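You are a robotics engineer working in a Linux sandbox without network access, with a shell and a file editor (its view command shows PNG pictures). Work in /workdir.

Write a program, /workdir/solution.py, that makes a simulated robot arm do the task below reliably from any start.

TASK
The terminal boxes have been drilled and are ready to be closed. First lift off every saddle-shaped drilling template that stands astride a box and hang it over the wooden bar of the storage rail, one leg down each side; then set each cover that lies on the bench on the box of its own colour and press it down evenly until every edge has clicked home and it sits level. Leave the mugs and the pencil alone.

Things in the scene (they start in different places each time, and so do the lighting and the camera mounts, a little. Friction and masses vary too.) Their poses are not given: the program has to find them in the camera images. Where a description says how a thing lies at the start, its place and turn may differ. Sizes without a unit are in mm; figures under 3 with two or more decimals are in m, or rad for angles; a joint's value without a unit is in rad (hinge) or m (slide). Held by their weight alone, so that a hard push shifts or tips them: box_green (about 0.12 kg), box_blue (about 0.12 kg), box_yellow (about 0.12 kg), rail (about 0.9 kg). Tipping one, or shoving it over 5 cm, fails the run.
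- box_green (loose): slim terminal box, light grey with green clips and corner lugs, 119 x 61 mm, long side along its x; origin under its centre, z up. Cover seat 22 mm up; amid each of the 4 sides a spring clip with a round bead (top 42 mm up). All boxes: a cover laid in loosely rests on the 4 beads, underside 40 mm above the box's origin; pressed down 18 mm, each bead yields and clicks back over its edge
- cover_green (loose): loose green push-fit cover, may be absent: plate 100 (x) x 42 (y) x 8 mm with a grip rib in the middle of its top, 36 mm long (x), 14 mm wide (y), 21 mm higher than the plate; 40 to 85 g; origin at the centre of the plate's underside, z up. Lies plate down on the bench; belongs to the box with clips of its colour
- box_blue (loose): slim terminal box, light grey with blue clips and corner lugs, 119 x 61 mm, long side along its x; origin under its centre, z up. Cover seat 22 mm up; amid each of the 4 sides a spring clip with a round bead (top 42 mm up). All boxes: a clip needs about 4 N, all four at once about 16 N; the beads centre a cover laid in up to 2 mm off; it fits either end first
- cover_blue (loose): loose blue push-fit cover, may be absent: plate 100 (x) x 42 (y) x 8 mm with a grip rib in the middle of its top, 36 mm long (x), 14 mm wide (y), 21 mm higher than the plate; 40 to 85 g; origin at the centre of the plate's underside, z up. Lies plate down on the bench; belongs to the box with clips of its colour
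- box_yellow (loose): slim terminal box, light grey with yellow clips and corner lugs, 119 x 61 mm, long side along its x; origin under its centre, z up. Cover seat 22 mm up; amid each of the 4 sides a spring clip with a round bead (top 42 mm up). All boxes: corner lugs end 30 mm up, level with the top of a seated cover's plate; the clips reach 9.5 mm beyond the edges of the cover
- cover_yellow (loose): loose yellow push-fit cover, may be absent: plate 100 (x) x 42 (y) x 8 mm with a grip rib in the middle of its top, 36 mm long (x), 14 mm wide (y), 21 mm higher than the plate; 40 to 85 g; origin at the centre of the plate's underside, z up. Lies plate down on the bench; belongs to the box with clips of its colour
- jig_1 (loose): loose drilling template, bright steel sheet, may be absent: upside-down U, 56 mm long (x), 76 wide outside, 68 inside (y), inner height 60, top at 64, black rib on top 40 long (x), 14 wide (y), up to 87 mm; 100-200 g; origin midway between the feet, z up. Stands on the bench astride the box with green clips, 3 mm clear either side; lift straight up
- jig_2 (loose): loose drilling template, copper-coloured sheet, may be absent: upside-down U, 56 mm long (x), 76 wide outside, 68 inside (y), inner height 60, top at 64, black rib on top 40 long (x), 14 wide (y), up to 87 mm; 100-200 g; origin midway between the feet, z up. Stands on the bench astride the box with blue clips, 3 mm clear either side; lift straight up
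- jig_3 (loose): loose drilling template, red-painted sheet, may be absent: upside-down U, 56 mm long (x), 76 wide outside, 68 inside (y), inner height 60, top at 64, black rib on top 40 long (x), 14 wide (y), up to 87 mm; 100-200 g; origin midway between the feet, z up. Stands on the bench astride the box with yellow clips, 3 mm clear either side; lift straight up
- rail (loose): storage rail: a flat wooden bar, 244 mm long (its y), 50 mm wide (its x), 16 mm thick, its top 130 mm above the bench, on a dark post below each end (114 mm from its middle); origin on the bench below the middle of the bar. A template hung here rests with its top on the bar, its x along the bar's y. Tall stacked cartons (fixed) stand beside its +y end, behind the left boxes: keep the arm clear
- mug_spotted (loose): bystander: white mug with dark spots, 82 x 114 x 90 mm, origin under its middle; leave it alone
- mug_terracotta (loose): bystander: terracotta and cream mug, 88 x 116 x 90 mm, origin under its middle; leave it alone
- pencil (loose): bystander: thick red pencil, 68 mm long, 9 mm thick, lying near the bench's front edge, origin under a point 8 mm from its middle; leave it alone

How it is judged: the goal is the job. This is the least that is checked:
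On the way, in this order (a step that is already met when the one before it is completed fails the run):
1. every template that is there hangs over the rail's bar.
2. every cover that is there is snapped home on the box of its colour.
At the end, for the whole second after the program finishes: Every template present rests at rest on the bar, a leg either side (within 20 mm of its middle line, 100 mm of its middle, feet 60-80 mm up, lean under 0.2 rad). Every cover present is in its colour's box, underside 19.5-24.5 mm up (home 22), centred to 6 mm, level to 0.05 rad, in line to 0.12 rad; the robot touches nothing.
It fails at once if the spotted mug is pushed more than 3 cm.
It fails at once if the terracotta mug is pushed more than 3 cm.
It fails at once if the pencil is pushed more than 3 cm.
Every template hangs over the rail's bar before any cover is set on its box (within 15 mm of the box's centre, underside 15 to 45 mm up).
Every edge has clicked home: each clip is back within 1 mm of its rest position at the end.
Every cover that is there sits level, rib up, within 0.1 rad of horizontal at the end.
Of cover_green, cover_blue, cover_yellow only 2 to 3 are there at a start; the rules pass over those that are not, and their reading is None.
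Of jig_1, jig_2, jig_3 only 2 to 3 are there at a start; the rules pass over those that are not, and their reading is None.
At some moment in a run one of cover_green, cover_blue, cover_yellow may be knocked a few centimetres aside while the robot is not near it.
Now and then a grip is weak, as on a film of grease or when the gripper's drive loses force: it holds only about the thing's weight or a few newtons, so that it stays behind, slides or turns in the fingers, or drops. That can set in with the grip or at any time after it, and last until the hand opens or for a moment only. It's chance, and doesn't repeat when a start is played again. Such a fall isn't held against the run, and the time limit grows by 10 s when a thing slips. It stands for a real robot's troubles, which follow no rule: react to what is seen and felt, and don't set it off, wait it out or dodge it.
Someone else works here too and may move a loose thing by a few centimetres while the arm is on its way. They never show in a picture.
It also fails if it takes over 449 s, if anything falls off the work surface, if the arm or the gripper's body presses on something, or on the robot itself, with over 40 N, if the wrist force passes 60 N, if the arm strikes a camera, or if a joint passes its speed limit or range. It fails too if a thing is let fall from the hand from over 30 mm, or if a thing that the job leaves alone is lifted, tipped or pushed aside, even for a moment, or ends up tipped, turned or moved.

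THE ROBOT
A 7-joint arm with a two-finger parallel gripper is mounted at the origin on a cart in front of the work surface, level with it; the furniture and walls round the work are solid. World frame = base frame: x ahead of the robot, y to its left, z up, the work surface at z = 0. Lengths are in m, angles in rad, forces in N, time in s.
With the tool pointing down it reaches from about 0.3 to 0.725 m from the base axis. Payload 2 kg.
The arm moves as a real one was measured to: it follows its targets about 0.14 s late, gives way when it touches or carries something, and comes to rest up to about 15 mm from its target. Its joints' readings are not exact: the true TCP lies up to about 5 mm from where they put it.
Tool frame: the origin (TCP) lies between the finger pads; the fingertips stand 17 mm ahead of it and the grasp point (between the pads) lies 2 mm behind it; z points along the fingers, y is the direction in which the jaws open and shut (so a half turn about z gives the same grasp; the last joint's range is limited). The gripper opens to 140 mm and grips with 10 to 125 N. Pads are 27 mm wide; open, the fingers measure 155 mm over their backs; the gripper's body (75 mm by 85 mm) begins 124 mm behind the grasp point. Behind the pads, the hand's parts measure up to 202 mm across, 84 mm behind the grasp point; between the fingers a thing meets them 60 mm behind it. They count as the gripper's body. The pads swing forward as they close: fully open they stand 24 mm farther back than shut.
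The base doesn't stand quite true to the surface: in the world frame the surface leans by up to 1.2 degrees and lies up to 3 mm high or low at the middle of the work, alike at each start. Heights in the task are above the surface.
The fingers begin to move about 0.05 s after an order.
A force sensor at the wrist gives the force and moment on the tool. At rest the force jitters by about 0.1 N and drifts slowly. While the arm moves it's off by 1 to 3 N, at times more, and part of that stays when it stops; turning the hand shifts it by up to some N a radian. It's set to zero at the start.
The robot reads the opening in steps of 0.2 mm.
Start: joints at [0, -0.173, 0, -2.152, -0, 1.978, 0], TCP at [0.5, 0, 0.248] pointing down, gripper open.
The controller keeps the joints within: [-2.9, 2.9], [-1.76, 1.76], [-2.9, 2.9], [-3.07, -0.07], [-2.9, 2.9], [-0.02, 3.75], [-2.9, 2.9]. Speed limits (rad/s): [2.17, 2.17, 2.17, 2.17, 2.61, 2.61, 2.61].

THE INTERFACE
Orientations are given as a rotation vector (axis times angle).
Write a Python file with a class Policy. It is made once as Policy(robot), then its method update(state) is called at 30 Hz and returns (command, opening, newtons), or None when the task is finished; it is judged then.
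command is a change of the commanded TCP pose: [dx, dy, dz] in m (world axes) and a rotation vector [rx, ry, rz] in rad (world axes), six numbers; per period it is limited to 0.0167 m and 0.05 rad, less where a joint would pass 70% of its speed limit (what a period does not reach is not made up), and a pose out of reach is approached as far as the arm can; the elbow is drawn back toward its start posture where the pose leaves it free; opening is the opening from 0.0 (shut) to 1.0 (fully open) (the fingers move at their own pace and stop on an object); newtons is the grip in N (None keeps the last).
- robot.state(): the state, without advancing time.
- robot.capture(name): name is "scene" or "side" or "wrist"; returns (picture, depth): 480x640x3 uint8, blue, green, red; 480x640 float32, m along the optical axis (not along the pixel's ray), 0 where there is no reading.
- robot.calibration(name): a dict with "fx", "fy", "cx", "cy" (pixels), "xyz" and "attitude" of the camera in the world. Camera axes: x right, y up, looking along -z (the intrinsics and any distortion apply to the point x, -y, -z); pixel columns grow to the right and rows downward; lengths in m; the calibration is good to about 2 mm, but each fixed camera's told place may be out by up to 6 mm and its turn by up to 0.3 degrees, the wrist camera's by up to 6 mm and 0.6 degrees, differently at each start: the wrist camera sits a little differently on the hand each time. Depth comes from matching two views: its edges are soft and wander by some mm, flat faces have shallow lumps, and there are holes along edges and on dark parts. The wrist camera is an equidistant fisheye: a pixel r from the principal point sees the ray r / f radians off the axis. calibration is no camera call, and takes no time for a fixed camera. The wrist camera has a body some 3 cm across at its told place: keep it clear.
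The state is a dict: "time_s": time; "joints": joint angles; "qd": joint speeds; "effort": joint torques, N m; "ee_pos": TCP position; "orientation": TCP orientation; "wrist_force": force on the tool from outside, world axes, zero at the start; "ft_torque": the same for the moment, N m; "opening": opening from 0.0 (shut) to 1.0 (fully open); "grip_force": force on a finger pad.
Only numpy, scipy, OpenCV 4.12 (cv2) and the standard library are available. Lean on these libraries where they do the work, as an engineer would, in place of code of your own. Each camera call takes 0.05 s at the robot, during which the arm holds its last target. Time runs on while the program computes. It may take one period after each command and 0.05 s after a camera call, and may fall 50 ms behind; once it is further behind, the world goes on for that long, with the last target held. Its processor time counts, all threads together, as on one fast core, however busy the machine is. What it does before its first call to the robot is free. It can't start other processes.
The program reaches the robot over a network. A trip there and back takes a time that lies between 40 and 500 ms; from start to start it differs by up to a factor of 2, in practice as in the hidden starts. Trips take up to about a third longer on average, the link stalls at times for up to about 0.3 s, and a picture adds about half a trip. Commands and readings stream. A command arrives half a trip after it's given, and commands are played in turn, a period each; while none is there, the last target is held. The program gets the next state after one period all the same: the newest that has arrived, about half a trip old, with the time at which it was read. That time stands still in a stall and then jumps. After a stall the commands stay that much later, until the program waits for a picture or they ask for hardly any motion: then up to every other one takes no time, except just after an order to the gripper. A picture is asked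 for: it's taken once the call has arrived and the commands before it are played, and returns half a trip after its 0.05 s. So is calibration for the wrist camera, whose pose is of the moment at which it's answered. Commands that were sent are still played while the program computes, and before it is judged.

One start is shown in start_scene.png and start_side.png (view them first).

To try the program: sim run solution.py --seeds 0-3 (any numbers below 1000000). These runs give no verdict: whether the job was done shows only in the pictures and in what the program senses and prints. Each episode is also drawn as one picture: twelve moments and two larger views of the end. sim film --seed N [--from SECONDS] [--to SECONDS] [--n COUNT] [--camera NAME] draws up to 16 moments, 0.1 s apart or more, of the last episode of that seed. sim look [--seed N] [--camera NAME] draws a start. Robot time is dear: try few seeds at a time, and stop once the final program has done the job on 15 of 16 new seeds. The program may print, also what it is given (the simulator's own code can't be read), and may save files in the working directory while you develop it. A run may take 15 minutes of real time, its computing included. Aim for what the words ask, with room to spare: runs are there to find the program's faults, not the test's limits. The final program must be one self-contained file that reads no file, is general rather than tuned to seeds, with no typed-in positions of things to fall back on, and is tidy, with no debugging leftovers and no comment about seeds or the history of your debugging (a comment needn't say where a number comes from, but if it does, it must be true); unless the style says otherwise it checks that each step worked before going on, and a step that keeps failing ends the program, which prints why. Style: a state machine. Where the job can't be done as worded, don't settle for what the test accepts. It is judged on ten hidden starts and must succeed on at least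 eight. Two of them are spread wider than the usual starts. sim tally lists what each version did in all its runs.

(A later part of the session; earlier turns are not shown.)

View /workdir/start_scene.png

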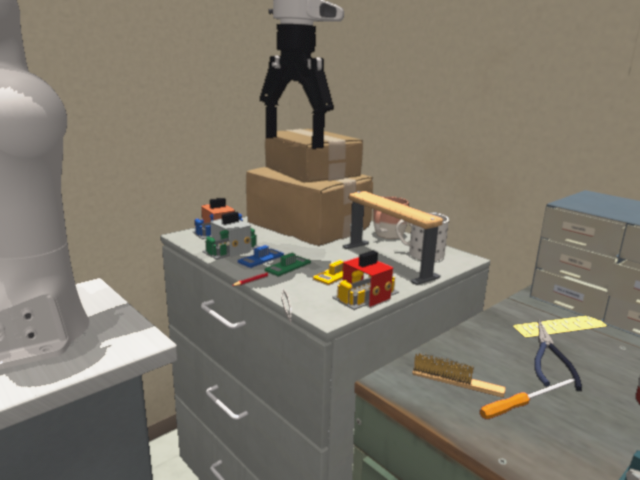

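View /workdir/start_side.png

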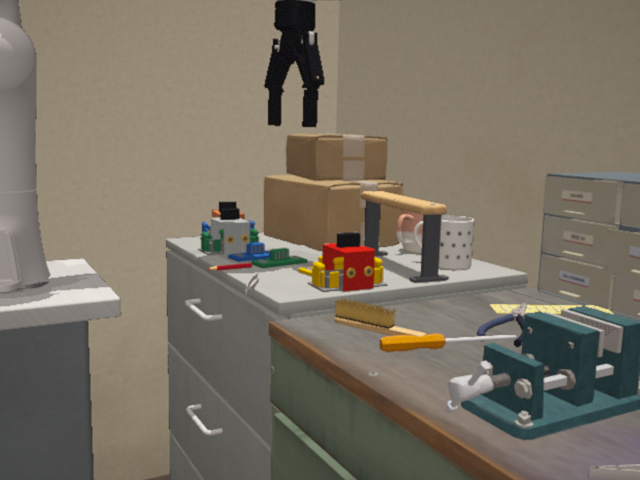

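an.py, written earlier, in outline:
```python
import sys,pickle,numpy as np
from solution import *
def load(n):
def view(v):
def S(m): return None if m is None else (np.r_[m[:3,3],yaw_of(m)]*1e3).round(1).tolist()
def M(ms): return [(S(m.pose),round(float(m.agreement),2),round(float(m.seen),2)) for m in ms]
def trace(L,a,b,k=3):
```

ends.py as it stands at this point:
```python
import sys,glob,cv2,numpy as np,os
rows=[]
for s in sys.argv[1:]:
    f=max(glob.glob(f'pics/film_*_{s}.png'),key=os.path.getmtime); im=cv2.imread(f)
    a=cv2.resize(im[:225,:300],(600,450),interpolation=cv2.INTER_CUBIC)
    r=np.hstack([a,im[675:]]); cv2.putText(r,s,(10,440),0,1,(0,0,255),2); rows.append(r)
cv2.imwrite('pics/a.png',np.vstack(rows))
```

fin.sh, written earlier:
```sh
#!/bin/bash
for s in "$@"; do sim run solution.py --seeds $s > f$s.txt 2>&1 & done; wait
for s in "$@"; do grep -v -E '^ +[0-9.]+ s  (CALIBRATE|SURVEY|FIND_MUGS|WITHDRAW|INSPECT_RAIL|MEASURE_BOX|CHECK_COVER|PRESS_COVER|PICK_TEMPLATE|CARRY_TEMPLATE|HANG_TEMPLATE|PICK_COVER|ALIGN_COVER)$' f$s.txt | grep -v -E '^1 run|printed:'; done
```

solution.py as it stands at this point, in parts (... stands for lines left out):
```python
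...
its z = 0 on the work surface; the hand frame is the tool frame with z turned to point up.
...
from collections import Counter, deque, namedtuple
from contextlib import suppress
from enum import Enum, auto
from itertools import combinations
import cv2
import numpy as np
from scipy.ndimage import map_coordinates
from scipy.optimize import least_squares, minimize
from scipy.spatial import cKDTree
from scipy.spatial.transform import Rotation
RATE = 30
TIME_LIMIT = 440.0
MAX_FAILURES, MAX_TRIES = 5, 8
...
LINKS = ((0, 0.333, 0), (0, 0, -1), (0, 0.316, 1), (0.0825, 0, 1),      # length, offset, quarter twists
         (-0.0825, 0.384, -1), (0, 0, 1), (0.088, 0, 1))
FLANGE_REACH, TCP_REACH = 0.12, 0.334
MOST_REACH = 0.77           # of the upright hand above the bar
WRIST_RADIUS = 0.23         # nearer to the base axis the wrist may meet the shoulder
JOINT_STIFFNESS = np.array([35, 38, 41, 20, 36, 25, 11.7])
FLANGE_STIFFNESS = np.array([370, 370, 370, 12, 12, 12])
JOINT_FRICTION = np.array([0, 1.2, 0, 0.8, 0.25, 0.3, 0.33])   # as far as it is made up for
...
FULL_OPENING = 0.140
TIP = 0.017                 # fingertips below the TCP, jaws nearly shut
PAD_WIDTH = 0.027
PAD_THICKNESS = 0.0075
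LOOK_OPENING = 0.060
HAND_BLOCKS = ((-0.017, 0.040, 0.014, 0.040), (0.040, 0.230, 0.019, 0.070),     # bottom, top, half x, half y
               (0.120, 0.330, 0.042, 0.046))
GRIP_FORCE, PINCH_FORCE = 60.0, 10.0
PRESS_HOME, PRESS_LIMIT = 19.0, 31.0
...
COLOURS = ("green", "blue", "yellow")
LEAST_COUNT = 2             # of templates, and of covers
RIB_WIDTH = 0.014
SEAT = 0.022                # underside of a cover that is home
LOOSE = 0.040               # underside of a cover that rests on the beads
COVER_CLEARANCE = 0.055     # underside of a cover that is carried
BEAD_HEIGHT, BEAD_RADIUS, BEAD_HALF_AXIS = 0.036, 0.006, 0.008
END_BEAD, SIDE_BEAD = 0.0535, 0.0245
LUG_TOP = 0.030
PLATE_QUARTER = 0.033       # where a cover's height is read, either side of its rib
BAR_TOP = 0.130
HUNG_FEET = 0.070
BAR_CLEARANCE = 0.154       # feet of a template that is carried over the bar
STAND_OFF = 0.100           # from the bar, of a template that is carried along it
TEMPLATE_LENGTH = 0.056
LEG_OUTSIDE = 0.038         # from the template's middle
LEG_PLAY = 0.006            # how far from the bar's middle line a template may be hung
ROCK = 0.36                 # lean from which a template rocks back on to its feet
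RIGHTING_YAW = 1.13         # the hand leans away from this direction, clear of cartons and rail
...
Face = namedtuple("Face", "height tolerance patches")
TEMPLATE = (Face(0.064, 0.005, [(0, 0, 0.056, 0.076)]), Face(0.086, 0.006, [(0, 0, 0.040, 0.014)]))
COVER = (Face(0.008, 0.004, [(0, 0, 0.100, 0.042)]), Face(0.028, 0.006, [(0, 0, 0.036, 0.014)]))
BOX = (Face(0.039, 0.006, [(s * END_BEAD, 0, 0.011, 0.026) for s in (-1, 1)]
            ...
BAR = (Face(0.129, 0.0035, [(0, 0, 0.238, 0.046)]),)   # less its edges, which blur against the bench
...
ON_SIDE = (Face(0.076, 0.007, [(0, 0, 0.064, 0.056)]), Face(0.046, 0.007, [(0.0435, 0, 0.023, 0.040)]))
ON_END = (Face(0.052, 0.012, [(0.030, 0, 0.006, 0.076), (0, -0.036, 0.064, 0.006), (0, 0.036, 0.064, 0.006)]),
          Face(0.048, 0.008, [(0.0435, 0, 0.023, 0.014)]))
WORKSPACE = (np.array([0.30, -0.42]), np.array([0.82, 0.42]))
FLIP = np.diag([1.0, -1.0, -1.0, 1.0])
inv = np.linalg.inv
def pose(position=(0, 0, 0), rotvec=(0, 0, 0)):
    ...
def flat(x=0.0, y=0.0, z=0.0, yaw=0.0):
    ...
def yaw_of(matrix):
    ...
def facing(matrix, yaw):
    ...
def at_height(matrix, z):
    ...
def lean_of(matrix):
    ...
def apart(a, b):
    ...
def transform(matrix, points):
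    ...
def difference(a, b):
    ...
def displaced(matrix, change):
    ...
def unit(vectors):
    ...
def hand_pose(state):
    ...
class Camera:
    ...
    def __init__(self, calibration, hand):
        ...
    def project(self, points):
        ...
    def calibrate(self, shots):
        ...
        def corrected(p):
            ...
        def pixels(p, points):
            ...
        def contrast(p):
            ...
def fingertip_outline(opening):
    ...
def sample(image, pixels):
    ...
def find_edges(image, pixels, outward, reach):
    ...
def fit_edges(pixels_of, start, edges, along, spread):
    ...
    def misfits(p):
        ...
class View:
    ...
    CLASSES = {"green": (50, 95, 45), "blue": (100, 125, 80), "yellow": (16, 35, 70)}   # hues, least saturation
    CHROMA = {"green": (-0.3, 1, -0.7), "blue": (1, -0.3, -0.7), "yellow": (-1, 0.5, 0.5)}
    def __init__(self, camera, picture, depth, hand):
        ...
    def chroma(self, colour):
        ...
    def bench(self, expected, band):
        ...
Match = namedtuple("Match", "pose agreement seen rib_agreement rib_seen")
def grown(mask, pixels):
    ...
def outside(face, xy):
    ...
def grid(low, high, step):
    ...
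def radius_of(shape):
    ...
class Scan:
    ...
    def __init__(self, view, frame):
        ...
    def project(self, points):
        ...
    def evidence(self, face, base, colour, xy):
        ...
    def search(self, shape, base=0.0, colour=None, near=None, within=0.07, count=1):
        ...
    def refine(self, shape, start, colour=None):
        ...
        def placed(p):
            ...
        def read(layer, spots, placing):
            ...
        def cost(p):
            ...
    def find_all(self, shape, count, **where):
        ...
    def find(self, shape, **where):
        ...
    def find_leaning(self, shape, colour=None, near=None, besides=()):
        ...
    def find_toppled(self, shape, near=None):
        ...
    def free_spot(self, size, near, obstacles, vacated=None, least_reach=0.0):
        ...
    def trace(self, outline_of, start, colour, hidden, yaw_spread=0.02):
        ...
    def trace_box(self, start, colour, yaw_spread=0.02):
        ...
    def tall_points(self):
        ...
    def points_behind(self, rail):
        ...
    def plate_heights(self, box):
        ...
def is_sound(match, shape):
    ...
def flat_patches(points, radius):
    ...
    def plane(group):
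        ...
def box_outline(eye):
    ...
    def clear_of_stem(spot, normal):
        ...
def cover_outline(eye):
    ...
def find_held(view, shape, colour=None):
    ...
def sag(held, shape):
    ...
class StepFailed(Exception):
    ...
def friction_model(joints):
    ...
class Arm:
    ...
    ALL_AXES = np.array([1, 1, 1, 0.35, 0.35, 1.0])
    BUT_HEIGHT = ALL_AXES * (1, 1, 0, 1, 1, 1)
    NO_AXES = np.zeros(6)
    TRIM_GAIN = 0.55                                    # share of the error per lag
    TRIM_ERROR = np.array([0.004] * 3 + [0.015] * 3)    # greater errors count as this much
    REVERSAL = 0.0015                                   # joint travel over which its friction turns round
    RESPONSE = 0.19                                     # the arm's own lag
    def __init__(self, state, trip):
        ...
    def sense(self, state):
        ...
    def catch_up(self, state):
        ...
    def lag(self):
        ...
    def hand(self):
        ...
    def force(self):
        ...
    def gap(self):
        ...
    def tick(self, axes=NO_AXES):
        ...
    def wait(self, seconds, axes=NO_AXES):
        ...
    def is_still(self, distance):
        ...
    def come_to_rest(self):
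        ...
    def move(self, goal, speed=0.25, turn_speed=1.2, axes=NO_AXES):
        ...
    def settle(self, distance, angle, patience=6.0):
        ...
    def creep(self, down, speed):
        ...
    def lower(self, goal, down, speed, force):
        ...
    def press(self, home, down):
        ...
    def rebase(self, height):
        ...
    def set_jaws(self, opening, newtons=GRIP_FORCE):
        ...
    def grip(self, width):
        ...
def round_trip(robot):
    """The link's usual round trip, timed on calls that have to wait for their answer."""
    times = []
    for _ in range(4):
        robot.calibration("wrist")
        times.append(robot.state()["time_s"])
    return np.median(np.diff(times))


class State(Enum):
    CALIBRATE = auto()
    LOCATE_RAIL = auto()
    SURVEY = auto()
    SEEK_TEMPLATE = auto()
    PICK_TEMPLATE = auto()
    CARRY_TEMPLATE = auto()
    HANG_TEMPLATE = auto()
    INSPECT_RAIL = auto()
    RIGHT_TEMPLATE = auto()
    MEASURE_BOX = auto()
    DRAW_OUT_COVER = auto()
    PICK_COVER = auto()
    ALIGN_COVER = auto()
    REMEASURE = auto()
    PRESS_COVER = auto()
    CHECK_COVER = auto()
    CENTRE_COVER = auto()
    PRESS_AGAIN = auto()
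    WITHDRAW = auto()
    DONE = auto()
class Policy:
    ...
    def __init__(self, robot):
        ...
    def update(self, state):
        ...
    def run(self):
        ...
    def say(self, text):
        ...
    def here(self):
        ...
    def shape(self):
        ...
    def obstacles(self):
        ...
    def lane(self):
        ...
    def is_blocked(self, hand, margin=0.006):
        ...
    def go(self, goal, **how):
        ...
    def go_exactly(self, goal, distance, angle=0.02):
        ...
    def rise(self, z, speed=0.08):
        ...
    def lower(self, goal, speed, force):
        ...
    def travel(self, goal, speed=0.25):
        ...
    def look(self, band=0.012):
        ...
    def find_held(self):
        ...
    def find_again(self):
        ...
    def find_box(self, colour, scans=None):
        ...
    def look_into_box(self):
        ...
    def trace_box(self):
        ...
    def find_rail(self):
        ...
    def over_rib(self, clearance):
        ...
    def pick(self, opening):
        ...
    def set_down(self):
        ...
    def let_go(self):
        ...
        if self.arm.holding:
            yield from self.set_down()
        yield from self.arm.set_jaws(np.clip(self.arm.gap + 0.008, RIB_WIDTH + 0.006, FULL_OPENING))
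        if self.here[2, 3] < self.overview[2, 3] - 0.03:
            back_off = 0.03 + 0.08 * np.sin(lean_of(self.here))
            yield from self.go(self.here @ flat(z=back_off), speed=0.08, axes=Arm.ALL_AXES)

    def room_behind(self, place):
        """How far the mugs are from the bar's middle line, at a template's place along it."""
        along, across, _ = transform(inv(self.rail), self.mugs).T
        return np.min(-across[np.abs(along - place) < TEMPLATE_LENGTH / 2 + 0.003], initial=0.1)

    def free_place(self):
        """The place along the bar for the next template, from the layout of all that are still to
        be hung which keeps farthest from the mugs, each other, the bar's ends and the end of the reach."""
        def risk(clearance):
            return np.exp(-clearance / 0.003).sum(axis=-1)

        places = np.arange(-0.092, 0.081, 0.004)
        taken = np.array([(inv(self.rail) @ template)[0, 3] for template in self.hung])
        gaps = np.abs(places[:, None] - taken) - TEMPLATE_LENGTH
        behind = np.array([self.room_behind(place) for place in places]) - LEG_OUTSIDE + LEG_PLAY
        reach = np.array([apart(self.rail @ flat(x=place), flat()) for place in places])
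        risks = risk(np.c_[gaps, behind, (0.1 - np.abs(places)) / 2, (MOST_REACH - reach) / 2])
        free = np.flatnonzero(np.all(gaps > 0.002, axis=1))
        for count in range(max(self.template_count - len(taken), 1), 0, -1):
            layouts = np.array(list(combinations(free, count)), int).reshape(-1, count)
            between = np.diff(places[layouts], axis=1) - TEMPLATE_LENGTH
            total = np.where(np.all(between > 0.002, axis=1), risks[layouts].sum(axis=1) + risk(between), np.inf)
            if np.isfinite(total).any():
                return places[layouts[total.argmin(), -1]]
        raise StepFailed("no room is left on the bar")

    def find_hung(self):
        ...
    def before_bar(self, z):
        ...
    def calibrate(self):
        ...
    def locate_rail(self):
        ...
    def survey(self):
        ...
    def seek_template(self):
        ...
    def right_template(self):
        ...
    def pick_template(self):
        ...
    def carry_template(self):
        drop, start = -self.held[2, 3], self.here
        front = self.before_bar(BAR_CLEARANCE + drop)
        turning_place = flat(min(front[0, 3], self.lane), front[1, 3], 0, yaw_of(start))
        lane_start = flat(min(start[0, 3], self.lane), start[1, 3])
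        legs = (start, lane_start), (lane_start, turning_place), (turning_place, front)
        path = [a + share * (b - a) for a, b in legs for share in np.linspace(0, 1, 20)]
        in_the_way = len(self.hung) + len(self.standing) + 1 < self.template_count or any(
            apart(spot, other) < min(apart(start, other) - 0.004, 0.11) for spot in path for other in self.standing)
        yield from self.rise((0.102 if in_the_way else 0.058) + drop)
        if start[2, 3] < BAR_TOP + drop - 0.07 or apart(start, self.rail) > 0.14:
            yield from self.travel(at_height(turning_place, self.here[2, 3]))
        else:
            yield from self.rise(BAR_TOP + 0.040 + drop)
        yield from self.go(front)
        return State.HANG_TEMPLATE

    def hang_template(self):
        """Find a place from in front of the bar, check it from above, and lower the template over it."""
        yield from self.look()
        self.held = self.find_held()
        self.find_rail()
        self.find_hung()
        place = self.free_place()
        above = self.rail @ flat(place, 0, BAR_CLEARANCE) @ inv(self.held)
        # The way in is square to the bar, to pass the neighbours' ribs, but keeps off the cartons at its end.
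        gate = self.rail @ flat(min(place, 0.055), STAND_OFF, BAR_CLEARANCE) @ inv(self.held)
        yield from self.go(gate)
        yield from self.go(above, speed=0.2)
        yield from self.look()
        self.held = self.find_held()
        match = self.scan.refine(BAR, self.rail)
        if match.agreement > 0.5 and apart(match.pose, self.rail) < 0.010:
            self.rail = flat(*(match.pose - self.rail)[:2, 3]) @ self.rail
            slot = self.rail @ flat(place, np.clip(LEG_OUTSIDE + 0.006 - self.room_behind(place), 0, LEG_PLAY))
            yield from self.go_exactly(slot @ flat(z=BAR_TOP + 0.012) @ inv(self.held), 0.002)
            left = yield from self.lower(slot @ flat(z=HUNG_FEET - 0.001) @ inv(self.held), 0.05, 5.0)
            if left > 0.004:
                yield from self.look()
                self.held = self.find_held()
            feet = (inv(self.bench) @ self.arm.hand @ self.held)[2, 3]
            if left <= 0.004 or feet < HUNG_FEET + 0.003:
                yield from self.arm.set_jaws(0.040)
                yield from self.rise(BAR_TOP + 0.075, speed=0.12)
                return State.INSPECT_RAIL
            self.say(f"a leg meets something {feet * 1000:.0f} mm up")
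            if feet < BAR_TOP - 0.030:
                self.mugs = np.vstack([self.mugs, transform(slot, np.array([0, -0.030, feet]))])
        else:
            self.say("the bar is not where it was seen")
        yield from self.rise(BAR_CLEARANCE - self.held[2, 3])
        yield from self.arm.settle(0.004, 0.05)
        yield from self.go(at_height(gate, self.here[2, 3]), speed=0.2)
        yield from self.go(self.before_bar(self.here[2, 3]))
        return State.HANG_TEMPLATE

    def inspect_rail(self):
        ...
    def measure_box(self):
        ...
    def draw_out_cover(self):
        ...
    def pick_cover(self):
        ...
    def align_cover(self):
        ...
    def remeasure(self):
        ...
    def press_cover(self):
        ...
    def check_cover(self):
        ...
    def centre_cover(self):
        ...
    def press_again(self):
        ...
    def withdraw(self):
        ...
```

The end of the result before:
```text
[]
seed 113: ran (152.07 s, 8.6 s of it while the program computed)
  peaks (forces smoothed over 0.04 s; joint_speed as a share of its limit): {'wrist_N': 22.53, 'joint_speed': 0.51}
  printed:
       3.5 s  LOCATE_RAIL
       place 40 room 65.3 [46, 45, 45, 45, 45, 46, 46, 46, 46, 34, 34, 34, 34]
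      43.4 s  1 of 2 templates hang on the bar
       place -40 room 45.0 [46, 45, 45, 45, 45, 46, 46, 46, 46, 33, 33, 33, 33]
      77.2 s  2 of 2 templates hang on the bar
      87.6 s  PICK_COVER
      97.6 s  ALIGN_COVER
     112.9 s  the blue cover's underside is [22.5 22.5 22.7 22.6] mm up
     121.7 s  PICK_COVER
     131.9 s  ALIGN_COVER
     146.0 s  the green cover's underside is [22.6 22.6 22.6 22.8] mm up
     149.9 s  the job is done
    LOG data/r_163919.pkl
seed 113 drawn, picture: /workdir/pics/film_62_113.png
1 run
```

```bash
cd /workdir && python3 - <<'E'
s=open('solution.py').read()
def rep(a,b,n=1):
    global s
    assert s.count(a)==n,(a,s.count(a))
    s=s.replace(a,b)
a=s.index("    def room_behind(self, place):"); b=s.index("    def free_place(self):")
s=s[:a]+'''    def mug_clearance(self, place):
        """How far the mugs are from the far leg of a template that hangs here, as far forward as it can."""
        along, across, _ = transform(inv(self.rail), self.mugs).T
        beside, behind = np.abs(along - place) - TEMPLATE_LENGTH / 2, -across - LEG_OUTSIDE + LEG_PLAY
        return np.min(np.maximum(beside, behind), initial=0.1)

'''+s[b:]
rep("behind = np.array([self.room_behind(place) for place in places]) - LEG_OUTSIDE + LEG_PLAY","mugs = [self.mug_clearance(place) for place in places]")
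rep("np.c_[gaps, behind, (0.1","np.c_[gaps, mugs, (0.1")
rep("np.clip(LEG_OUTSIDE + 0.006 - self.room_behind(place), 0, LEG_PLAY)","np.clip(LEG_PLAY + 0.006 - self.mug_clearance(place), 0, LEG_PLAY)")
open('solution.py','w').write(s)
E
cat > m7.py <<'E'
from an import *
for n in (163919,531546,974694,87234):
    L,V,T=load(n); v=[v for v in V if v['last']=='HANG_TEMPLATE'][0]
    for c in (2,3):
        p=Policy.__new__(Policy); p.rail,p.mugs,p.hung,p.template_count=v['rail'],v['mugs'],[],c; out=[]
        for _ in range(c):
            x=p.free_place(); out.append((round(x*1e3),round(p.mug_clearance(x)*1e3,1))); p.hung.append(p.rail@flat(x))
        print(n,S(p.rail),c,[(a,float(b)) for a,b in out])
L,V,T=load(163919); sheet(V,3.6,14)
E
python3 m7.py
```

View /workdir/pics/a.png

```text
163919 [707.1, -136.6, 0.0, 1626.1] 2 [(28, 13.1), (-52, 12.3)]
163919 [707.1, -136.6, 0.0, 1626.1] 3 [(36, 8.8), (-28, 12.3), (-92, 12.3)]
531546 [712.6, -132.7, 0.0, 1490.0] 2 [(28, 13.3), (-52, 2.7)]
531546 [712.6, -132.7, 0.0, 1490.0] 3 [(36, 6.3), (-28, 2.7), (-92, 3.5)]
974694 [687.0, -123.7, 0.0, 1374.0] 2 [(28, 22.8), (-52, 32.7)]
974694 [687.0, -123.7, 0.0, 1374.0] 3 [(52, 10.2), (-16, 32.7), (-84, 33.7)]
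87234 [631.1, -143.1, 0.0, 1514.0] 2 [(44, 40.0), (-44, 68.1)]
87234 [631.1, -143.1, 0.0, 1514.0] 3 [(72, 40.0), (0, 58.3), (-72, 68.1)]
```

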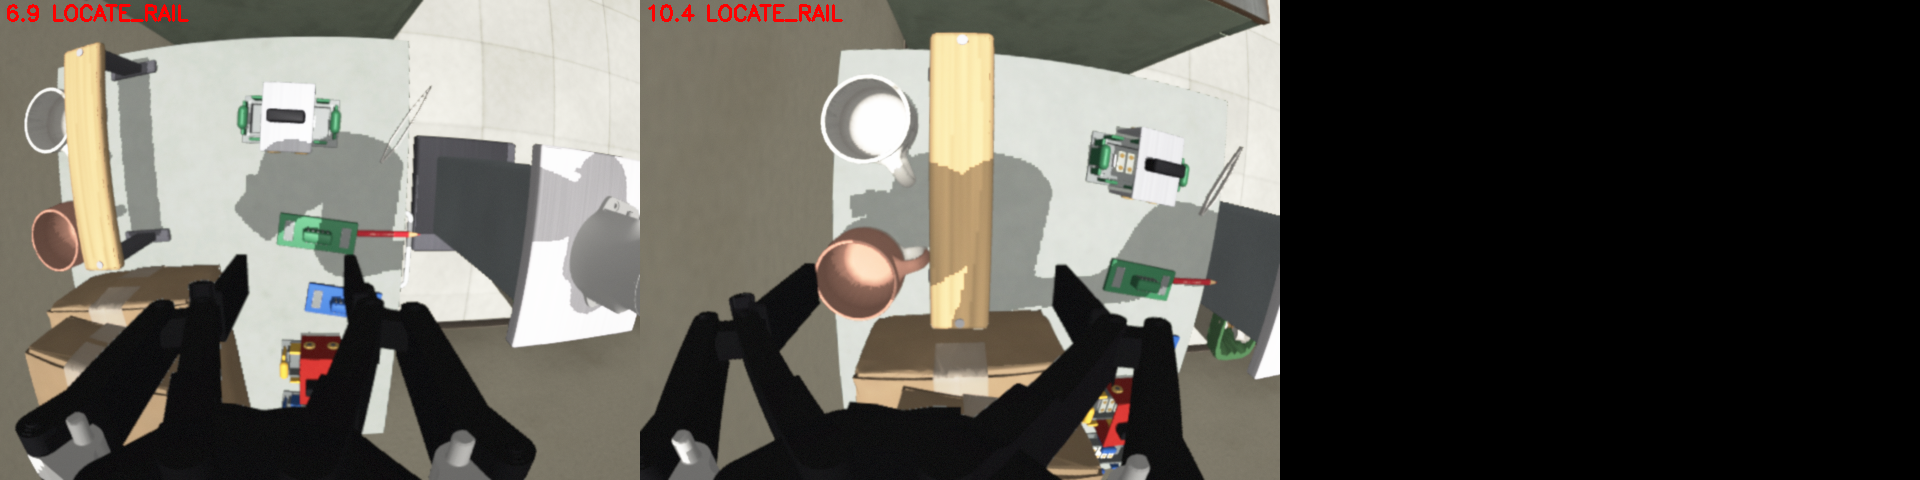

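```bash
cd /workdir && sed -i 's/np.arange(-0.092, 0.081, 0.004)/np.arange(-0.088, 0.081, 0.004)/' solution.py && python3 m7.py && sed -n '/^class Policy/,/def seek_template/p' solution.py | sed -n '1,60p;200,330p'
```

```text
163919 [707.1, -136.6, 0.0, 1626.1] 2 [(28, 13.1), (-52, 12.3)]
163919 [707.1, -136.6, 0.0, 1626.1] 3 [(40, 4.8), (-24, 12.3), (-88, 12.3)]
531546 [712.6, -132.7, 0.0, 1490.0] 2 [(28, 13.3), (-52, 2.7)]
531546 [712.6, -132.7, 0.0, 1490.0] 3 [(36, 6.3), (-24, 2.9), (-88, 2.7)]
974694 [687.0, -123.7, 0.0, 1374.0] 2 [(28, 22.8), (-52, 32.7)]
974694 [687.0, -123.7, 0.0, 1374.0] 3 [(52, 10.2), (-16, 32.7), (-84, 33.7)]
87234 [631.1, -143.1, 0.0, 1514.0] 2 [(44, 40.0), (-44, 68.1)]
87234 [631.1, -143.1, 0.0, 1514.0] 3 [(72, 40.0), (0, 58.3), (-72, 68.1)]
class Policy:
    """Each state is a generator method that yields commands and returns the next state."""

    def __init__(self, robot):
        self.robot = robot
        state = robot.state()
        self.camera = Camera(robot.calibration("wrist"), hand_pose(state))
        self.arm = Arm(robot.state(), round_trip(robot))
        self.overview = hand_pose(state)
        self.bench = np.eye(4)
        self.view = self.scan = None
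        self.bench_scan = None
        self.rail_scan = None       # dropped as soon as anything is handled
        self.cartons = self.mugs = None     # points on them
        self.rail, self.hung, self.standing = None, [], []
        self.template_count = LEAST_COUNT
        self.boxes, self.covers_seen, self.closed = {}, set(), set()
        self.colour = None          # of the cover in work; None while it is a template
        self.thing = None           # where the thing in work lies or lay
        self.held = None            # its pose in the hand
        self.lying = None           # its shape, if it is a toppled template
        self.failed_state = None
        self.machine = self.run()

    def update(self, state):
        self.arm.sense(state)
        if state["time_s"] > TIME_LIMIT:
            self.say("giving up: out of time")
            return None
        return next(self.machine, None)

    def run(self):
        """The state machine. It ends when the job is done, or when a step is tried or fails too often
        without anything more getting hung or closed."""
        state, tries, failures, reason = State.CALIBRATE, Counter(), Counter(), None
        while state is not State.DONE:
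            step = (state, len(self.hung), len(self.closed))
            tries[step] += state not in (State.SURVEY, State.INSPECT_RAIL, State.WITHDRAW)
            if tries[step] > MAX_TRIES or failures[step] >= MAX_FAILURES:
                with suppress(StepFailed):
                    yield from self.let_go()
                reason = reason if failures[step] else "it has been tried too often without effect"
                self.say(f"giving up at {state.name}: {reason}")
                return
            self.say(state.name)
            try:
                state = yield from getattr(self, state.name.lower())()
            except StepFailed as failure:
                failures[step] += 1
                reason = str(failure)
                self.say(f"{state.name} failed: {reason}")
                self.failed_state, state = state, State.WITHDRAW
        self.say("the job is done")

    def say(self, text):
        print(f"{self.arm.state['time_s']:6.1f} s  {text}")

    # ---- helpers; their poses are in the bench frame

    @property
        self.thing = self.thing @ flat(yaw=(inv(self.thing) @ before)[1, 0] / 2)
        yield from self.go_exactly(self.over_rib(rib + 0.006), 0.001)
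        if (yield from self.lower(self.over_rib(0.002), 0.03, 5.0)) > 0.006:
            raise StepFailed("the fingers met something above the rib's foot")
        yield from self.arm.grip(RIB_WIDTH)
        self.held = inv(self.arm.hand) @ self.bench @ self.thing
        yield from self.rise(self.here[2, 3] + 0.018, speed=0.04)
        yield from self.look()
        gripped, self.held = self.held, self.find_held()
        if sag(self.held, self.shape) > sag(gripped, self.shape) + 0.003 + 0.02 * lean_of(self.thing):
            raise StepFailed("the thing slides in the fingers")
        if self.arm.state["grip_force"] < GRIP_FORCE / 2:
            raise StepFailed("the grip has gone weak")

    def set_down(self):
        """Put the held thing back, or on a bare patch if it did not lie on the bench or has gone far."""
        place = self.thing
        if place[2, 3] > 0.003 or lean_of(place) > 0.03 or (not self.colour and apart(place, self.here) > 0.01):
            place = self.bench_scan.free_spot(self.shape[0].patches[0][2:], self.here, self.obstacles)
        goal = at_height(place, place[2, 3] - self.held[2, 3]) @ flat(x=-self.held[0, 3])
        if apart(goal, self.here) > 0.01:
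            yield from self.travel(at_height(goal, max(self.here[2, 3], goal[2, 3] + 0.07)), speed=0.15)
            yield from self.arm.settle(0.002, 0.03)
        yield from self.lower(flat(z=-0.001) @ goal, 0.04, 5.0)

    def let_go(self):
        """Set down what is held, open and back off."""
        if self.arm.holding:
            yield from self.set_down()
        yield from self.arm.set_jaws(np.clip(self.arm.gap + 0.008, RIB_WIDTH + 0.006, FULL_OPENING))
        if self.here[2, 3] < self.overview[2, 3] - 0.03:
            back_off = 0.03 + 0.08 * np.sin(lean_of(self.here))
            yield from self.go(self.here @ flat(z=back_off), speed=0.08, axes=Arm.ALL_AXES)

    def mug_clearance(self, place):
        """How far the mugs are from the far leg of a template that hangs here, as far forward as it can."""
        along, across, _ = transform(inv(self.rail), self.mugs).T
        beside, behind = np.abs(along - place) - TEMPLATE_LENGTH / 2, -across - LEG_OUTSIDE + LEG_PLAY
        return np.min(np.maximum(beside, behind), initial=0.1)

    def free_place(self):
        """The place along the bar for the next template, from the layout of all that are still to
        be hung which keeps farthest from the mugs, each other, the bar's ends and the end of the reach."""
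        def risk(clearance):
            return np.exp(-clearance / 0.003).sum(axis=-1)

        places = np.arange(-0.088, 0.081, 0.004)
        taken = np.array([(inv(self.rail) @ template)[0, 3] for template in self.hung])
        gaps = np.abs(places[:, None] - taken) - TEMPLATE_LENGTH
        mugs = [self.mug_clearance(place) for place in places]
        reach = np.array([apart(self.rail @ flat(x=place), flat()) for place in places])
        risks = risk(np.c_[gaps, mugs, (0.1 - np.abs(places)) / 2, (MOST_REACH - reach) / 2])
        free = np.flatnonzero(np.all(gaps > 0.002, axis=1))
        for count in range(max(self.template_count - len(taken), 1), 0, -1):
            layouts = np.array(list(combinations(free, count)), int).reshape(-1, count)
            between = np.diff(places[layouts], axis=1) - TEMPLATE_LENGTH
            total = np.where(np.all(between > 0.002, axis=1), risks[layouts].sum(axis=1) + risk(between), np.inf)
            if np.isfinite(total).any():
                return places[layouts[total.argmin(), -1]]
        raise StepFailed("no room is left on the bar")

    def find_hung(self):
        found = self.scan.find_all(TEMPLATE, 3, base=HUNG_FEET, near=self.rail, within=0.12)
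        self.hung = []
        for template in found:
            along, across = (inv(self.rail) @ template)[:2, 3]
            if abs(along) < 0.097 and abs(across) < 0.015 and all(apart(template, t) > 0.03 for t in self.hung):
                self.hung.append(template)

    def before_bar(self, z):
        """The hand pose in front of the bar, turned along it, from which the whole bar is seen."""
        return self.rail @ flat(0.035, 0.14, z)

    # ---- states

    def calibrate(self):
        shots = []
        for opening in (FULL_OPENING, 0.040):
            yield from self.arm.set_jaws(opening)
            yield from self.look(band=0.025)
            shots.append((self.view.picture, self.arm.gap))
        if not self.camera.calibrate(shots):
            raise StepFailed("the fingertips are not made out in the picture")
        white = np.median(self.view.picture[self.view.valid & (np.abs(self.scan.height) < 0.002)], axis=0)
        self.camera.white_balance = white.min() / white
        tall = self.scan.tall_points()
        self.cartons = tall[(tall[:, 1] > 0) & (tall[:, 0] > self.overview[0, 3])]
        return State.LOCATE_RAIL

    def locate_rail(self):
        """Find the rail, with the hand turned so that it does not hide it. Then look down behind the bar,
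        where the mugs may stand in the way of the templates' far legs."""
        viewpoint = flat(self.lane, -0.06, self.overview[2, 3] + 0.02, np.pi / 2)
        self.arm.opening = LOOK_OPENING
        yield from self.go(viewpoint)
        yield from self.look()
        self.rail, self.rail_scan = None, self.scan
        self.find_rail()
        for _ in range(3):
            before = self.rail
            yield from self.go(self.rail @ flat(0.050, -0.015, 0.215))
            yield from self.arm.set_jaws(FULL_OPENING)
            yield from self.look()
            self.find_rail()
            if apart(before, self.rail) < 0.008:
                break
        self.mugs = self.scan.points_behind(self.rail)
        self.arm.opening = LOOK_OPENING
        yield from self.go(viewpoint)
        return State.SURVEY

    def survey(self):
        """Take stock from above and choose the next piece of work. What the fingers hide is sought in
        the picture of the rail, if nothing has been handled since that was taken."""
        self.colour = None
        yield from self.travel(self.overview)
        yield from self.arm.set_jaws(FULL_OPENING)
        yield from self.look()
        self.arm.opening, self.bench_scan = LOOK_OPENING, self.scan
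        scans, self.standing = list(filter(None, (self.scan, self.rail_scan))), []
        for scan in scans:
            self.standing += [template for template in scan.find_all(TEMPLATE, 3)
                              if all(apart(template, other) > 0.06 for other in self.standing)]
        self.standing.sort(key=lambda template: template[1, 3])
        self.template_count = min(max(self.template_count, len(self.standing) + len(self.hung)), len(COLOURS))
        if self.standing:
            self.thing = facing(self.standing.pop(0), 0.5)
            return State.PICK_TEMPLATE
        if len(self.hung) < self.template_count:
            return State.SEEK_TEMPLATE
        covers = {}
```

```bash
cd /workdir && sed -i 's/np.arange(-0.088, 0.081, 0.004)/np.arange(-0.092, 0.081, 0.004)/; s/(0.1 - np.abs(places)) \/ 2/(0.095 - np.abs(places)) \/ 2/' solution.py && python3 m7.py && md5sum solution.py && ./fin.sh 200 201 202 203 && python3 ends.py 200 201 202 203
```

View /workdir/pics/a.png

```text
163919 [707.1, -136.6, 0.0, 1626.1] 2 [(28, 13.1), (-52, 12.3)]
163919 [707.1, -136.6, 0.0, 1626.1] 3 [(40, 4.8), (-24, 12.3), (-88, 12.3)]
531546 [712.6, -132.7, 0.0, 1490.0] 2 [(28, 13.3), (-52, 2.7)]
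531546 [712.6, -132.7, 0.0, 1490.0] 3 [(36, 6.3), (-24, 2.9), (-88, 2.7)]
974694 [687.0, -123.7, 0.0, 1374.0] 2 [(32, 21.4), (-48, 32.7)]
974694 [687.0, -123.7, 0.0, 1374.0] 3 [(52, 10.2), (-12, 32.7), (-80, 32.7)]
87234 [631.1, -143.1, 0.0, 1514.0] 2 [(44, 40.0), (-40, 68.1)]
87234 [631.1, -143.1, 0.0, 1514.0] 3 [(72, 40.0), (0, 58.3), (-72, 68.1)]
c434948122c8f58564a6f191cc0fb54b  solution.py
seed 200: ran (247.48 s, 10.02 s of it while the program computed)
  peaks (forces smoothed over 0.04 s; joint_speed as a share of its limit): {'wrist_N': 23.21, 'joint_speed': 0.49}
      49.2 s  1 of 2 templates hang on the bar
      69.6 s  PICK_TEMPLATE failed: the thing slides in the fingers
     112.1 s  2 of 2 templates hang on the bar
     157.0 s  the yellow cover's underside is [22.2 22.3 22.3 22.4] mm up
     198.4 s  the green cover's underside is [22.1 22.2 22.3 22.5] mm up
     240.9 s  the blue cover's underside is [22.2 22.3 22.3 22.5] mm up
     245.7 s  the job is done
seed 200 drawn, picture: /workdir/pics/film_66_200.png
seed 201: ran (21.17 s, 1.43 s of it while the program computed)
  peaks (forces smoothed over 0.04 s; joint_speed as a share of its limit): {'wrist_N': 0.33, 'joint_speed': 0.0}; upsets: ['cover_yellow knocked at 11.5 s']
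       3.8 s  CALIBRATE failed: the fingertips are not made out in the picture
       7.5 s  CALIBRATE failed: the fingertips are not made out in the picture
      11.2 s  CALIBRATE failed: the fingertips are not made out in the picture
      14.8 s  CALIBRATE failed: the fingertips are not made out in the picture
      18.6 s  CALIBRATE failed: the fingertips are not made out in the picture
      19.6 s  giving up at CALIBRATE: the fingertips are not made out in the picture
seed 201 drawn, picture: /workdir/pics/film_65_201.png
seed 202: ran (224.85 s, 11.18 s of it while the program computed)
  peaks (forces smoothed over 0.04 s; joint_speed as a share of its limit): {'wrist_N': 22.56, 'joint_speed': 0.49}; upsets: ['cover_green knocked at 36.0 s']
      25.3 s  PICK_TEMPLATE failed: the grip is weak
      57.5 s  1 of 2 templates hang on the bar
      91.2 s  2 of 2 templates hang on the bar
     129.2 s  the blue cover's underside is [22.5 22.2 22.5 22.2] mm up
     148.2 s  PICK_COVER failed: the grip is weak
     184.7 s  the green cover's underside is [22.6 22.2 22.6 22.4] mm up
     219.2 s  the yellow cover's underside is [22.4 22.1 22.4 22.3] mm up
     223.1 s  the job is done
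seed 202 drawn, picture: /workdir/pics/film_63_202.png
seed 203: ran (181.62 s, 8.83 s of it while the program computed)
  peaks (forces smoothed over 0.04 s; joint_speed as a share of its limit): {'wrist_N': 23.05, 'joint_speed': 0.49}; upsets: ['cover_yellow knocked at 15.7 s', 'rail was moved 23 mm at 58.4 s']
      29.8 s  PICK_TEMPLATE failed: the thing slides in the fingers
      63.4 s  1 of 2 templates hang on the bar
      99.7 s  2 of 2 templates hang on the bar
     138.6 s  the blue cover's underside is [22.5 22.2 22.6 22.3] mm up
     175.9 s  the yellow cover's underside is [22.3 22.2 22.3 22.3] mm up
     179.6 s  the job is done
seed 203 drawn, picture: /workdir/pics/film_64_203.png
```

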